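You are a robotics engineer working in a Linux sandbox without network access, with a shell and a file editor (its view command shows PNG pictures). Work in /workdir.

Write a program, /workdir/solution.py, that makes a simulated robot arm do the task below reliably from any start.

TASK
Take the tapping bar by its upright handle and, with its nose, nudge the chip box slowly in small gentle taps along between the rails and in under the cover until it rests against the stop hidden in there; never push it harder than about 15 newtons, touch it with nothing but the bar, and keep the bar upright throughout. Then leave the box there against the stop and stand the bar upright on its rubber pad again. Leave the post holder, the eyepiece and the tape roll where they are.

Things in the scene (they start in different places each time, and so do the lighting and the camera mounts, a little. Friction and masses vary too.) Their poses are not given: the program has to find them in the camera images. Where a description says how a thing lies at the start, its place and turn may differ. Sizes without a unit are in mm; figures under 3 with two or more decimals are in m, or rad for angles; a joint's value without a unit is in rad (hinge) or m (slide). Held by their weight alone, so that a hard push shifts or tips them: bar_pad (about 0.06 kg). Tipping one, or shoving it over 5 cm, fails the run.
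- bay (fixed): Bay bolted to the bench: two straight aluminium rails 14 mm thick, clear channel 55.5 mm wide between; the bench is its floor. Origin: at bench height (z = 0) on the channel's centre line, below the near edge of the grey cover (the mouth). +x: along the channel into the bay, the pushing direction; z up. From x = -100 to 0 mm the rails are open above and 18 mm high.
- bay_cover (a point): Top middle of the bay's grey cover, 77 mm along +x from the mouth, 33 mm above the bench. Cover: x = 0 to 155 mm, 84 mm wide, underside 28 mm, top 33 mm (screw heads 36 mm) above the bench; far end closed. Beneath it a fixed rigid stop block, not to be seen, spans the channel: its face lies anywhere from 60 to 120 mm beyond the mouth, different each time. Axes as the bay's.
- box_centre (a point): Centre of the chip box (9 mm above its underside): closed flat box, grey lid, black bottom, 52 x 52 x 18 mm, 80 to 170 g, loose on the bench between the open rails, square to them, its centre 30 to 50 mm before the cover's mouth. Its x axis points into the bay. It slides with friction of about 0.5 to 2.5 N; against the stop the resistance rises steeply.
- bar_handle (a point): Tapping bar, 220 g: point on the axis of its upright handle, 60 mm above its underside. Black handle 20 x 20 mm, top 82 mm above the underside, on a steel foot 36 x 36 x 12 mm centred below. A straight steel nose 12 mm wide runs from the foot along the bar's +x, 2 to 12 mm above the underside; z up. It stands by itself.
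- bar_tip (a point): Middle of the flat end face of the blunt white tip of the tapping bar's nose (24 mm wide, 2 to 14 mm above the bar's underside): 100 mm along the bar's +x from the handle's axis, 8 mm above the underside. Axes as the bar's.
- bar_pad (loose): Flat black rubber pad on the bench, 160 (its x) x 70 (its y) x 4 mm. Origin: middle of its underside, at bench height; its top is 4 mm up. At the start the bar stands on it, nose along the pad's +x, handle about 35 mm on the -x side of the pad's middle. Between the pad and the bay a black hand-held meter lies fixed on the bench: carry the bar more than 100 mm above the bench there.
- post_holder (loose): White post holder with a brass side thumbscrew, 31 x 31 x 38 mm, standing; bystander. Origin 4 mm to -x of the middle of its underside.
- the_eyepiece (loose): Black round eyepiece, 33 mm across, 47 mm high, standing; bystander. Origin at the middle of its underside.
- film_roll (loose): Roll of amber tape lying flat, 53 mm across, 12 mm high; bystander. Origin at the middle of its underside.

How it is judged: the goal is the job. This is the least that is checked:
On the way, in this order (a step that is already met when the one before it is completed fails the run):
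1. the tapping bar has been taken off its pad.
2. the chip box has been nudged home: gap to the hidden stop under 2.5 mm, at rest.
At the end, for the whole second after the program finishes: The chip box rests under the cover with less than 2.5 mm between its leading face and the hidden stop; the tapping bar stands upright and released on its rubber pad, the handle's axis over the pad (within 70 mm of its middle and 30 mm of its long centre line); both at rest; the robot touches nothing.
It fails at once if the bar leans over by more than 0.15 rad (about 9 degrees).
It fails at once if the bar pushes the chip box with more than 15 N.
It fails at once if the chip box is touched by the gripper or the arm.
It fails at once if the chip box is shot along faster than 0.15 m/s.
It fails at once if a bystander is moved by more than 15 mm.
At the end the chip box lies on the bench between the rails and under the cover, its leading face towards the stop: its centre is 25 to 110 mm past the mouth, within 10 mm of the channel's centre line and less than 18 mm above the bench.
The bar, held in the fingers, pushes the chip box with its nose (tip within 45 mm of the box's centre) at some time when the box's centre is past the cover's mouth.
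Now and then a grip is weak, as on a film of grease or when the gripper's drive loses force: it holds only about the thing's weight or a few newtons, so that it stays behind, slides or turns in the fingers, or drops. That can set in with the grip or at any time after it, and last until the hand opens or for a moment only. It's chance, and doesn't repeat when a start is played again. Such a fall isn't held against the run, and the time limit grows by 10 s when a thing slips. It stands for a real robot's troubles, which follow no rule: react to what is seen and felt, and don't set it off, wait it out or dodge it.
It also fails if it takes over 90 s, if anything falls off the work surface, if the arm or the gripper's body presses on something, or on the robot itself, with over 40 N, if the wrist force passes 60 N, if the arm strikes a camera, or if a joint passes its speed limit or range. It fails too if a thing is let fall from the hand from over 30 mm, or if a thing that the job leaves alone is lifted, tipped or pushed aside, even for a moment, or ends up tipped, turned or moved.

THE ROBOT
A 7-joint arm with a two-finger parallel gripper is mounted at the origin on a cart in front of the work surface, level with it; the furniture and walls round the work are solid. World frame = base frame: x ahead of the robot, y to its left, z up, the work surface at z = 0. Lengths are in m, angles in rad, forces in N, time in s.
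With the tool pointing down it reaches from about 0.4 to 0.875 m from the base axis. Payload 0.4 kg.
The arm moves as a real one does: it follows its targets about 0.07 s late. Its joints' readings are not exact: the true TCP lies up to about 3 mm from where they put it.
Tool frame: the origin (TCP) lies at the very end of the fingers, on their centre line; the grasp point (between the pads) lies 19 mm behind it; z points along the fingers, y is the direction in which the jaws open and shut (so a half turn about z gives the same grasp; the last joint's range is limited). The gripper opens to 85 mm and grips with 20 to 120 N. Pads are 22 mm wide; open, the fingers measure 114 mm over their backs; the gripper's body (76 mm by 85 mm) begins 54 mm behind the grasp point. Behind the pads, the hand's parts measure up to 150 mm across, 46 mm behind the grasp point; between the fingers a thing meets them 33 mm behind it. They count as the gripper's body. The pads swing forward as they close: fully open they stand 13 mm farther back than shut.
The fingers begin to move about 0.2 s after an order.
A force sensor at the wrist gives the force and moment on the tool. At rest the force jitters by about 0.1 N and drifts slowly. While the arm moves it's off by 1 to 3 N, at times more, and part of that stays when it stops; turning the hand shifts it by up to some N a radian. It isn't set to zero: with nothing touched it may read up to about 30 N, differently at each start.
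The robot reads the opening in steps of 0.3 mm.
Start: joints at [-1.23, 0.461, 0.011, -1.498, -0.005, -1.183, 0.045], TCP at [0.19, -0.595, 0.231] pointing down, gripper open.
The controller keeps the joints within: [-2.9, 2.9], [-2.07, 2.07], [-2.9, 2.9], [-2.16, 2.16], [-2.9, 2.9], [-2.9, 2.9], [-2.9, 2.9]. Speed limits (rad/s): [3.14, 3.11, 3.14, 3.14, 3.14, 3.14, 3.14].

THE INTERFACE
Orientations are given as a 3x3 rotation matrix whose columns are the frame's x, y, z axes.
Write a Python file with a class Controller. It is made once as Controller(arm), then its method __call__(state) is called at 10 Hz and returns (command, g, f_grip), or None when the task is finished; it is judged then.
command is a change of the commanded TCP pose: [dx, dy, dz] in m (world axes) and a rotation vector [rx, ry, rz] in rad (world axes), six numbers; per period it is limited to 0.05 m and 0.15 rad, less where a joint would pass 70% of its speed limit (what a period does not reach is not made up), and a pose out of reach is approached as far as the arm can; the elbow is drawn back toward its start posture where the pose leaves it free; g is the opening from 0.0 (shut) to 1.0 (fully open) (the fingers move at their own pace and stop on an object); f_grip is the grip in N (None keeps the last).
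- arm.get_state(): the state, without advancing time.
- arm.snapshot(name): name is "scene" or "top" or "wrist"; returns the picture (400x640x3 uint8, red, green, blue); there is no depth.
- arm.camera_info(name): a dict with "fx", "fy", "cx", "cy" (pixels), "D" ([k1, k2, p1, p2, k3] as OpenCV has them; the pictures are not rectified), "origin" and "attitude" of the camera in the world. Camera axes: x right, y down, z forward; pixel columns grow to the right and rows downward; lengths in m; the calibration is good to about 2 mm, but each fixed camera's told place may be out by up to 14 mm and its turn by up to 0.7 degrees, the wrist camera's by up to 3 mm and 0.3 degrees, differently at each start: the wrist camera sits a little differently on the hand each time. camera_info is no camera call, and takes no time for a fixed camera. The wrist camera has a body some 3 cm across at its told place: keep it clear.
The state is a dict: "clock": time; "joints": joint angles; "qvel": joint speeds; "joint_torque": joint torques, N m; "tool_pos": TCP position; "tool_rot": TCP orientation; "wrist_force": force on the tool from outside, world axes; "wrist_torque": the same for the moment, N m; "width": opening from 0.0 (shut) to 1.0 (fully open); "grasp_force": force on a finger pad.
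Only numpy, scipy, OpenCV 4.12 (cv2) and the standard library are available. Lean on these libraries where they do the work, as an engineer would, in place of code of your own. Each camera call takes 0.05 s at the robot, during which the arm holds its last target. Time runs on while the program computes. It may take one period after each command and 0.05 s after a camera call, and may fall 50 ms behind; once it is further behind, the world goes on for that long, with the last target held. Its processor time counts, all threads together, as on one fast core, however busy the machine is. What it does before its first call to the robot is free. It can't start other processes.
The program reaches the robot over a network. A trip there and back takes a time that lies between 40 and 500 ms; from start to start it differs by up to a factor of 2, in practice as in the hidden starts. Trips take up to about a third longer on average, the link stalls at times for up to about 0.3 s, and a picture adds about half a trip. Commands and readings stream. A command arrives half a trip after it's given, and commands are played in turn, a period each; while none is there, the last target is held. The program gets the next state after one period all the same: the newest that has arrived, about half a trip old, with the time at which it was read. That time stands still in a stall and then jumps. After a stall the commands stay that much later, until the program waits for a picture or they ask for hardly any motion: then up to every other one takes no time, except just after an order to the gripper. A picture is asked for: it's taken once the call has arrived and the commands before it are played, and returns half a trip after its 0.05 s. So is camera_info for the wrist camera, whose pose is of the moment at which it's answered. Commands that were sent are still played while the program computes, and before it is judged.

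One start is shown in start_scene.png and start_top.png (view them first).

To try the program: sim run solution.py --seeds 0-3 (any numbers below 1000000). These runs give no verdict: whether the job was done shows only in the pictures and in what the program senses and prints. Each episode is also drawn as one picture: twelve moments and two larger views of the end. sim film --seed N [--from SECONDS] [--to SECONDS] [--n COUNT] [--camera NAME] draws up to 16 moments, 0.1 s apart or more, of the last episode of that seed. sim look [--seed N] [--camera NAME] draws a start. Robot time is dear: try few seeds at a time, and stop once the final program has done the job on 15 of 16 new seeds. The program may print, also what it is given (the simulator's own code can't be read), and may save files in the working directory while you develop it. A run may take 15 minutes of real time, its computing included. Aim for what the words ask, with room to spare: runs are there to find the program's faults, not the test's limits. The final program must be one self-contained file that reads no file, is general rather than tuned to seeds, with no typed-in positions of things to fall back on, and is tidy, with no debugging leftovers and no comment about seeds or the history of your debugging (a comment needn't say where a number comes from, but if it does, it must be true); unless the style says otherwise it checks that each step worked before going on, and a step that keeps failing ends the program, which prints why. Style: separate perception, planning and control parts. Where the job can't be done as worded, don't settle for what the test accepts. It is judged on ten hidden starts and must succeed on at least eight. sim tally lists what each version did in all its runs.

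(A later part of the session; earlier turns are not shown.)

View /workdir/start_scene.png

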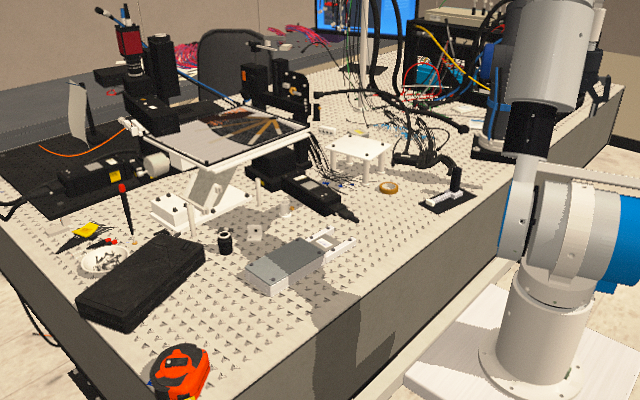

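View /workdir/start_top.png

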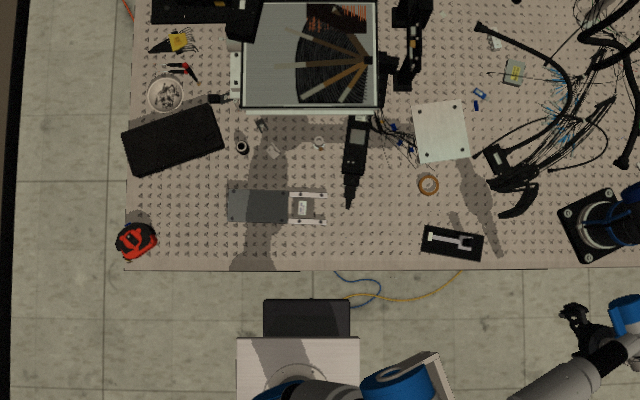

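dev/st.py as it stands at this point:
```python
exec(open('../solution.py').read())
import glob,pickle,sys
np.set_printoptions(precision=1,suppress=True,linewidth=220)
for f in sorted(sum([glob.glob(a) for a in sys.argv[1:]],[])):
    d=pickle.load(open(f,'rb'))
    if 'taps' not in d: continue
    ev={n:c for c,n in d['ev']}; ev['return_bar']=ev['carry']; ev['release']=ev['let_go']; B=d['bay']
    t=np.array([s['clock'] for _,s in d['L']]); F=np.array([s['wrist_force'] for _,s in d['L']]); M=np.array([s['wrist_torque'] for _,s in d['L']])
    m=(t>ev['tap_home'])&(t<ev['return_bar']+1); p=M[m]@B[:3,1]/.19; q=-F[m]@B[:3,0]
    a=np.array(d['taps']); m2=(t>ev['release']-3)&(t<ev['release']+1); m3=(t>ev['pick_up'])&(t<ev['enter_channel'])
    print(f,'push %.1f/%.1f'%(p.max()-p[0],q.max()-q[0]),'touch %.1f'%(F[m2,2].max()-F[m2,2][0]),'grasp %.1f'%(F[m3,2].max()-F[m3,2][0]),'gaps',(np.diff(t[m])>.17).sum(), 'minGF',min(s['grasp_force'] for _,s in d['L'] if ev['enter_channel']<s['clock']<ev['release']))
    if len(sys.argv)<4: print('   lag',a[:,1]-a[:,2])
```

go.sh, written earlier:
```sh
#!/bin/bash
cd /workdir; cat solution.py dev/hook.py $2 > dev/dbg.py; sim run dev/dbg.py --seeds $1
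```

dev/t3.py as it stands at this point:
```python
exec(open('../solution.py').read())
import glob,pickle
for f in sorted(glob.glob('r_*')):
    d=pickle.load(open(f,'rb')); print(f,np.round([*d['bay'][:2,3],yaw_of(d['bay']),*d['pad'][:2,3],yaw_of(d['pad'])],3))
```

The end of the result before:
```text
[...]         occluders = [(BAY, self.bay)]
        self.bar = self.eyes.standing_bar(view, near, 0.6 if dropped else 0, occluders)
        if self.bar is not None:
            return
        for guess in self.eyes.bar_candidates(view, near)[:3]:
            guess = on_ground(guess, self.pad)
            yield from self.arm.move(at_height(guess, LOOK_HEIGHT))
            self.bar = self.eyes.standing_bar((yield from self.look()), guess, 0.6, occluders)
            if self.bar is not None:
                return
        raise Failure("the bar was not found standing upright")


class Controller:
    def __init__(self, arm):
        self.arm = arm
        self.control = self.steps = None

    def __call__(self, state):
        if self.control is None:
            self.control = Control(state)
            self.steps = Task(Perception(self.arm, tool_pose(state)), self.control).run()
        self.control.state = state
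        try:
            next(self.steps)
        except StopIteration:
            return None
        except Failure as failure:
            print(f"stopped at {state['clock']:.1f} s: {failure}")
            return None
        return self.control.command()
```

```bash
cd /workdir/dev; (echo "WHEN=['out']"; cat x_slip.py) > xa.py; (./go.sh 11 dev/xa.py; ./go.sh 20-26) | grep -v drawn;  python3 st.py $(ls -t r_*|head -7)
```

```text
seed 11: ran (50.13 s, 0.54 s of it while the program computed)
  peaks (forces smoothed over 0.04 s; joint_speed as a share of its limit): {'wrist_N': 9.04, 'joint_speed': 0.23}
  printed:
    box home: stop 66 mm past the mouth, last tap 6.8 N
    inject out 33.325
    34.0 s: the bar moved 28 mm in the fingers
    done: the bar stands on its pad
    r_22364_3922 survey:0.0 pick_up:7.4 enter_channel:10.6 carry:10.6 tap_home:15.1 carry:32.8 stand_down:34.0 let_go:34.5 pick_up:36.4 carry:39.4 let_go:46.7
    slides 10.6:0.0 11.7:0.0 14.2:0.0 32.8:0.0 34.0:27.5 39.4:0.0 40.4:0.0 41.5:0.0 44.0:0.0
    taps 11 period 0.72 maxstride 1.57 slideF 0.3 (12.0 11.1 0.3N) (13.5 12.5 0.3N) (15.0 13.4 3.1N) (15.5 13.5 5.3N) (15.5 13.5 6.8N)
1 run
seed 20: ran (67.94 s, 0.54 s of it while the program computed)
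  peaks (forces smoothed over 0.04 s; joint_speed as a share of its limit): {'wrist_N': 6.57, 'joint_speed': 0.25}
  printed:
    box home: stop 104 mm past the mouth, last tap 6.8 N
    done: the bar stands on its pad
    r_22422_3947 survey:0.0 pick_up:8.0 enter_channel:11.5 carry:11.5 tap_home:16.6 carry:55.3 let_go:64.5
    slides 11.5:0.4 12.7:0.0 15.5:0.5 55.3:0.0 57.1:0.0 58.2:0.0 61.1:0.3
    taps 39 period 0.77 maxstride 2.29 slideF 0.2 (49.6 48.4 0.4N) (51.1 49.3 0.3N) (52.4 50.9 0.2N) (53.9 51.5 4.2N) (54.2 51.5 6.8N)
seed 21: ran (60.02 s, 0.53 s of it while the program computed)
  peaks (forces smoothed over 0.04 s; joint_speed as a share of its limit): {'wrist_N': 5.69, 'joint_speed': 0.25}
  printed:
    box home: stop 99 mm past the mouth, last tap 6.0 N
    done: the bar stands on its pad
    r_22422_3951 survey:0.0 pick_up:7.4 enter_channel:10.7 carry:10.7 tap_home:15.3 carry:48.5 let_go:56.8
    slides 10.7:0.0 11.8:0.0 14.4:0.0 48.5:0.1 50.1:0.5 51.2:0.0 53.9:0.0
    taps 36 period 0.69 maxstride 2.04 slideF 0.4 (46.9 45.8 0.5N) (48.4 47.1 1.9N) (49.0 47.1 3.8N) (49.3 47.2 4.4N) (49.6 47.2 6.0N)
seed 22: ran (48.63 s, 0.56 s of it while the program computed)
  peaks (forces smoothed over 0.04 s; joint_speed as a share of its limit): {'wrist_N': 9.33, 'joint_speed': 0.32}
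  printed:
    box home: stop 72 mm past the mouth, last tap 6.1 N
    done: the bar stands on its pad
    r_22411_3953 survey:0.0 pick_up:7.7 enter_channel:12.0 carry:12.0 tap_home:16.8 carry:36.8 let_go:45.0
    slides 12.0:0.3 13.1:0.9 15.8:0.3 36.8:0.3 38.2:0.0 39.3:0.3 42.1:0.0
    taps 16 period 0.70 maxstride 2.42 slideF 0.3 (18.1 16.9 0.4N) (19.6 18.3 0.4N) (21.0 19.6 0.3N) (22.2 20.1 4.4N) (22.5 20.1 6.1N)
seed 23: ran (63.66 s, 0.6 s of it while the program computed)
  peaks (forces smoothed over 0.04 s; joint_speed as a share of its limit): {'wrist_N': 5.03, 'joint_speed': 0.28}
  printed:
    box home: stop 97 mm past the mouth, last tap 4.8 N
    done: the bar stands on its pad
    r_22420_3949 survey:0.0 pick_up:11.5 enter_channel:15.0 carry:15.0 tap_home:19.8 carry:52.9 let_go:60.3
    slides 15.0:0.0 16.1:0.0 18.8:0.3 52.9:0.0 54.5:0.5 55.6:0.5 58.3:0.0
    taps 34 period 0.70 maxstride 2.08 slideF 0.4 (44.8 43.6 0.2N) (46.3 45.2 1.7N) (46.9 45.3 3.1N) (47.4 45.4 4.7N) (47.6 45.4 4.8N)
seed 24: ran (56.71 s, 0.55 s of it while the program computed)
  peaks (forces smoothed over 0.04 s; joint_speed as a share of its limit): {'wrist_N': 8.32, 'joint_speed': 0.25}
  printed:
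    box home: stop 92 mm past the mouth, last tap 8.3 N
    done: the bar stands on its pad
    r_22465_3983 survey:0.0 pick_up:7.6 enter_channel:10.7 carry:10.7 tap_home:15.4 carry:45.1 let_go:53.2
    slides 10.7:0.0 11.8:0.4 14.4:0.0 45.1:0.0 46.7:0.0 47.8:0.0 50.6:0.4
    taps 30 period 0.70 maxstride 2.46 slideF 0.4 (38.2 37.0 0.2N) (39.7 38.4 0.0N) (41.2 40.2 0.2N) (42.7 40.4 6.3N) (42.5 40.4 8.3N)
seed 25: ran (41.91 s, 0.52 s of it while the program computed)
  peaks (forces smoothed over 0.04 s; joint_speed as a share of its limit): {'wrist_N': 10.84, 'joint_speed': 0.23}
  printed:
    box home: stop 57 mm past the mouth, last tap 7.3 N
    done: the bar stands on its pad
    r_22454_3991 survey:0.0 pick_up:7.2 enter_channel:10.8 carry:10.8 tap_home:15.5 carry:30.0 let_go:38.3
    slides 10.8:0.4 12.0:0.4 14.5:0.4 30.0:0.6 31.1:0.8 32.4:0.4 35.0:0.4
    taps 6 period 0.70 maxstride 1.62 slideF 2.1 (4.0 3.0 0.2N) (5.5 4.5 1.6N) (6.1 4.6 2.5N) (6.7 4.6 5.7N) (6.7 4.6 7.3N)
seed 26: ran (63.05 s, 0.53 s of it while the program computed)
  peaks (forces smoothed over 0.04 s; joint_speed as a share of its limit): {'wrist_N': 11.91, 'joint_speed': 0.33}
  printed:
    box home: stop 95 mm past the mouth, last tap 5.8 N
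    done: the bar stands on its pad
    r_22468_3994 survey:0.0 pick_up:7.6 enter_channel:10.9 carry:10.9 tap_home:15.8 carry:51.0 let_go:59.7
    slides 10.9:0.7 12.1:0.9 14.8:0.9 51.0:0.4 52.8:0.4 53.9:1.1 56.8:0.7
    taps 34 period 0.72 maxstride 2.32 slideF 0.3 (42.0 40.5 0.4N) (43.3 42.4 0.4N) (44.8 42.9 4.1N) (45.1 42.9 5.2N) (45.2 42.9 5.8N)
7 run
r_22411_3953.pkl push 6.2/6.1 touch 8.5 grasp 6.1 gaps 3 minGF 58.5063636302948
r_22420_3949.pkl push 5.1/4.5 touch 5.6 grasp 4.0 gaps 5 minGF 60.485544204711914
r_22422_3947.pkl push 6.9/6.7 touch 7.4 grasp 2.9 gaps 6 minGF 59.88634765148163
r_22422_3951.pkl push 6.0/6.1 touch 3.2 grasp 3.9 gaps 1 minGF 45.39905369281769
r_22454_3991.pkl push 7.3/7.6 touch 12.0 grasp 7.7 gaps 1 minGF 58.7612110376358
r_22465_3983.pkl push 8.6/8.4 touch 6.7 grasp 5.8 gaps 3 minGF 59.463860392570496
r_22468_3994.pkl push 5.8/5.5 touch 11.2 grasp 4.5 gaps 5 minGF 60.92232942581177
```

```bash
cd /workdir/dev; cat > t13.py <<'E'
exec(open('../solution.py').read())
import glob,pickle
np.set_printoptions(precision=3,suppress=True,linewidth=200)
P=Perception.__new__(Perception)
for f in ('r_22420_3949','r_21969_3550'):
    d=pickle.load(open(f+'.pkl','rb'))
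    print(d['bay'][:2,3],[np.r_[T[:2,3],yaw_of(T)] for T in P.bay_candidates(View(*d['top']))])
    for v in d['V'][:6]: print(v[3]['clock'],v[3]['tool_pos'],v[3]['joints'],np.abs(v[3]['qvel']).max())
    for T,s in d['L']:
        if 3.5<s['clock']<9 and f[-1]=='9': print('%.1f'%s['clock'],T[:3,3],(s['tool_pos']-T[:3,3])*1e3,s['joints'][3].round(3))
q={}
for f in glob.glob('r_*'):
    d=pickle.load(open(f,'rb'))
    F=d['F']; 
    for k,n,g,T,fd,span in F:
        if span[0]==MM and n>0: q.setdefault('bay' if distance(T,d['bay'])<.002 else 'pad' if distance(T,d['pad'])<.002 else 'bar',[]).append(fd)
print({k:np.sort(v)[:5] for k,v in q.items()})
E
python3 t13.py
```

```text
[0.475 0.214] [array([0.48 , 0.208, 1.396]), array([ 0.755, -0.349, -3.002]), array([ 0.602, -0.369,  0.14 ])]
3.7 [0.475 0.183 0.14 ] [ 0.166  0.309  0.303 -1.965 -0.12  -0.883  0.707] 0.04833957755719331
7.6083 [0.477 0.188 0.138] [ 0.403  0.354  0.027 -1.902 -0.012 -0.886  0.611] 0.014285825270419356
9.2583 [0.444 0.07  0.138] [ 0.282  0.263 -0.079 -2.037  0.027 -0.843  0.37 ] 0.009122965767802615
11.525 [ 0.385 -0.268  0.138] [-0.354  0.332 -0.236 -1.959  0.102 -0.861 -0.539] 0.01406145997667196
14.3333 [ 0.381 -0.261  0.042] [-0.395  0.48  -0.182 -2.04   0.141 -0.633 -0.629] 0.001822303258835891
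15.0 [ 0.38  -0.261  0.057] [-0.389  0.452 -0.189 -2.034  0.134 -0.667 -0.622] 0.006228466116111107
3.5 [0.477 0.188 0.138] [-1.647 -5.054  1.779] -1.971
3.8 [0.477 0.188 0.138] [-1.544 -4.641  1.285] -1.965
3.9 [0.477 0.188 0.138] [-1.563 -4.14   1.281] -1.963
4.0 [0.477 0.188 0.138] [-1.457 -4.314  1.258] -1.96
4.1 [0.477 0.188 0.138] [-1.508 -4.351  1.188] -1.958
4.2 [0.477 0.188 0.138] [-1.574 -4.224  1.149] -1.955
4.3 [0.477 0.188 0.138] [-1.592 -4.152  1.155] -1.953
4.4 [0.477 0.188 0.138] [-1.592 -4.155  1.16 ] -1.951
4.5 [0.477 0.188 0.138] [-1.58  -4.172  1.161] -1.949
4.6 [0.477 0.188 0.138] [-1.575 -4.185  1.166] -1.946
4.7 [0.477 0.188 0.138] [-1.56  -4.184  1.17 ] -1.944
4.8 [0.477 0.188 0.138] [-1.56  -4.189  1.163] -1.943
4.9 [0.477 0.188 0.138] [-1.547 -4.183  1.164] -1.941
5.0 [0.477 0.188 0.138] [-1.534 -4.178  1.16 ] -1.939
5.1 [0.477 0.188 0.138] [-1.518 -4.17   1.169] -1.937
5.2 [0.477 0.188 0.138] [-1.503 -4.162  1.163] -1.935
5.3 [0.477 0.188 0.138] [-1.483 -4.153  1.169] -1.933
5.4 [0.476 0.186 0.139] [-0.732 -2.071  0.583] -1.932
5.5 [0.477 0.188 0.138] [-1.476 -4.15   1.166] -1.931
5.6 [0.477 0.188 0.138] [-1.376 -3.91   1.154] -1.929
5.7 [0.477 0.188 0.138] [-0.424 -1.431  0.581] -1.923
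5.8 [0.477 0.188 0.138] [-0.049  0.343 -0.205] -1.919
5.9 [0.477 0.188 0.138] [-0.2    0.157 -0.319] -1.918
6.0 [0.477 0.188 0.138] [-0.089 -0.099 -0.034] -1.916
6.1 [0.477 0.188 0.138] [-0.037 -0.095  0.076] -1.915
6.2 [0.477 0.188 0.138] [-0.05  -0.065  0.062] -1.914
6.3 [0.477 0.188 0.138] [-0.072 -0.053  0.027] -1.913
6.4 [0.477 0.188 0.138] [-0.068 -0.048  0.01 ] -1.912
6.5 [0.477 0.188 0.138] [-0.078 -0.035  0.002] -1.911
6.6 [0.477 0.188 0.138] [-0.074 -0.042  0.   ] -1.91
6.7 [0.477 0.188 0.138] [-0.071 -0.033  0.008] -1.909
6.8 [0.477 0.188 0.138] [-0.077 -0.043 -0.004] -1.908
6.9 [0.477 0.188 0.138] [-0.073 -0.043  0.001] -1.907
7.0 [0.477 0.188 0.138] [-0.069 -0.04   0.003] -1.906
7.1 [0.477 0.188 0.138] [-0.066 -0.035  0.004] -1.905
7.1 [0.477 0.188 0.138] [-0.066 -0.035  0.004] -1.905
7.3 [0.476 0.185 0.138] [ 0.837  3.185 -0.019] -1.904
7.9 [0.473 0.176 0.138] [ 3.289 12.008 -0.079] -1.902
8.0 [0.47  0.163 0.138] [ 6.93  24.688 -0.082] -1.902
8.1 [0.465 0.147 0.138] [10.388 36.853 -1.209] -1.906
8.2 [0.46  0.13  0.138] [10.742 43.631 -2.998] -1.922
8.3 [0.456 0.113 0.138] [11.447 45.168 -2.205] -1.943
8.4 [0.451 0.097 0.138] [11.653 43.461 -0.99 ] -1.964
8.5 [0.448 0.084 0.138] [10.998 40.353 -0.599] -1.983
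8.6 [0.445 0.075 0.138] [ 8.044 29.502 -0.474] -2.005
8.7 [0.444 0.072 0.138] [ 5.531 20.045 -0.32 ] -2.018
8.8 [0.444 0.072 0.138] [ 2.335  8.649 -0.206] -2.029
8.9 [0.444 0.072 0.138] [0.42  1.347 0.015] -2.035
9.0 [0.444 0.072 0.138] [-0.01  -0.551  0.095] -2.037
[0.446 0.19 ] [array([0.444, 0.181, 1.396]), array([ 0.472,  0.334, -1.745]), array([ 0.752, -0.352, -3.002])]
3.6583 [0.438 0.154 0.14 ] [ 0.148  0.231  0.282 -2.07  -0.088 -0.849  0.656] 0.04905828748381499
6.825 [0.441 0.161 0.138] [ 0.377  0.278  0.032 -2.011 -0.012 -0.853  0.59 ] 0.01438621583841414
8.5583 [0.447 0.047 0.138] [ 0.228  0.264 -0.077 -2.037  0.027 -0.843  0.313] 0.008256365286609271
10.9333 [ 0.372 -0.299  0.138] [-0.419  0.348 -0.245 -1.938  0.11  -0.867 -0.511] 0.013713623025185386
13.55 [ 0.38  -0.282  0.041] [-0.442  0.496 -0.174 -2.012  0.138 -0.645 -0.575] 0.00473236310107313
14.2333 [ 0.38  -0.282  0.057] [-0.437  0.466 -0.181 -2.006  0.131 -0.679 -0.569] 0.008322585865959823
{'bay': array([0.589, 0.607, 0.607, 0.616, 0.616]), 'pad': array([0.954, 0.958, 0.958, 0.958, 0.958]), 'bar': array([0.853, 0.859, 0.878, 0.878, 0.878])}
```

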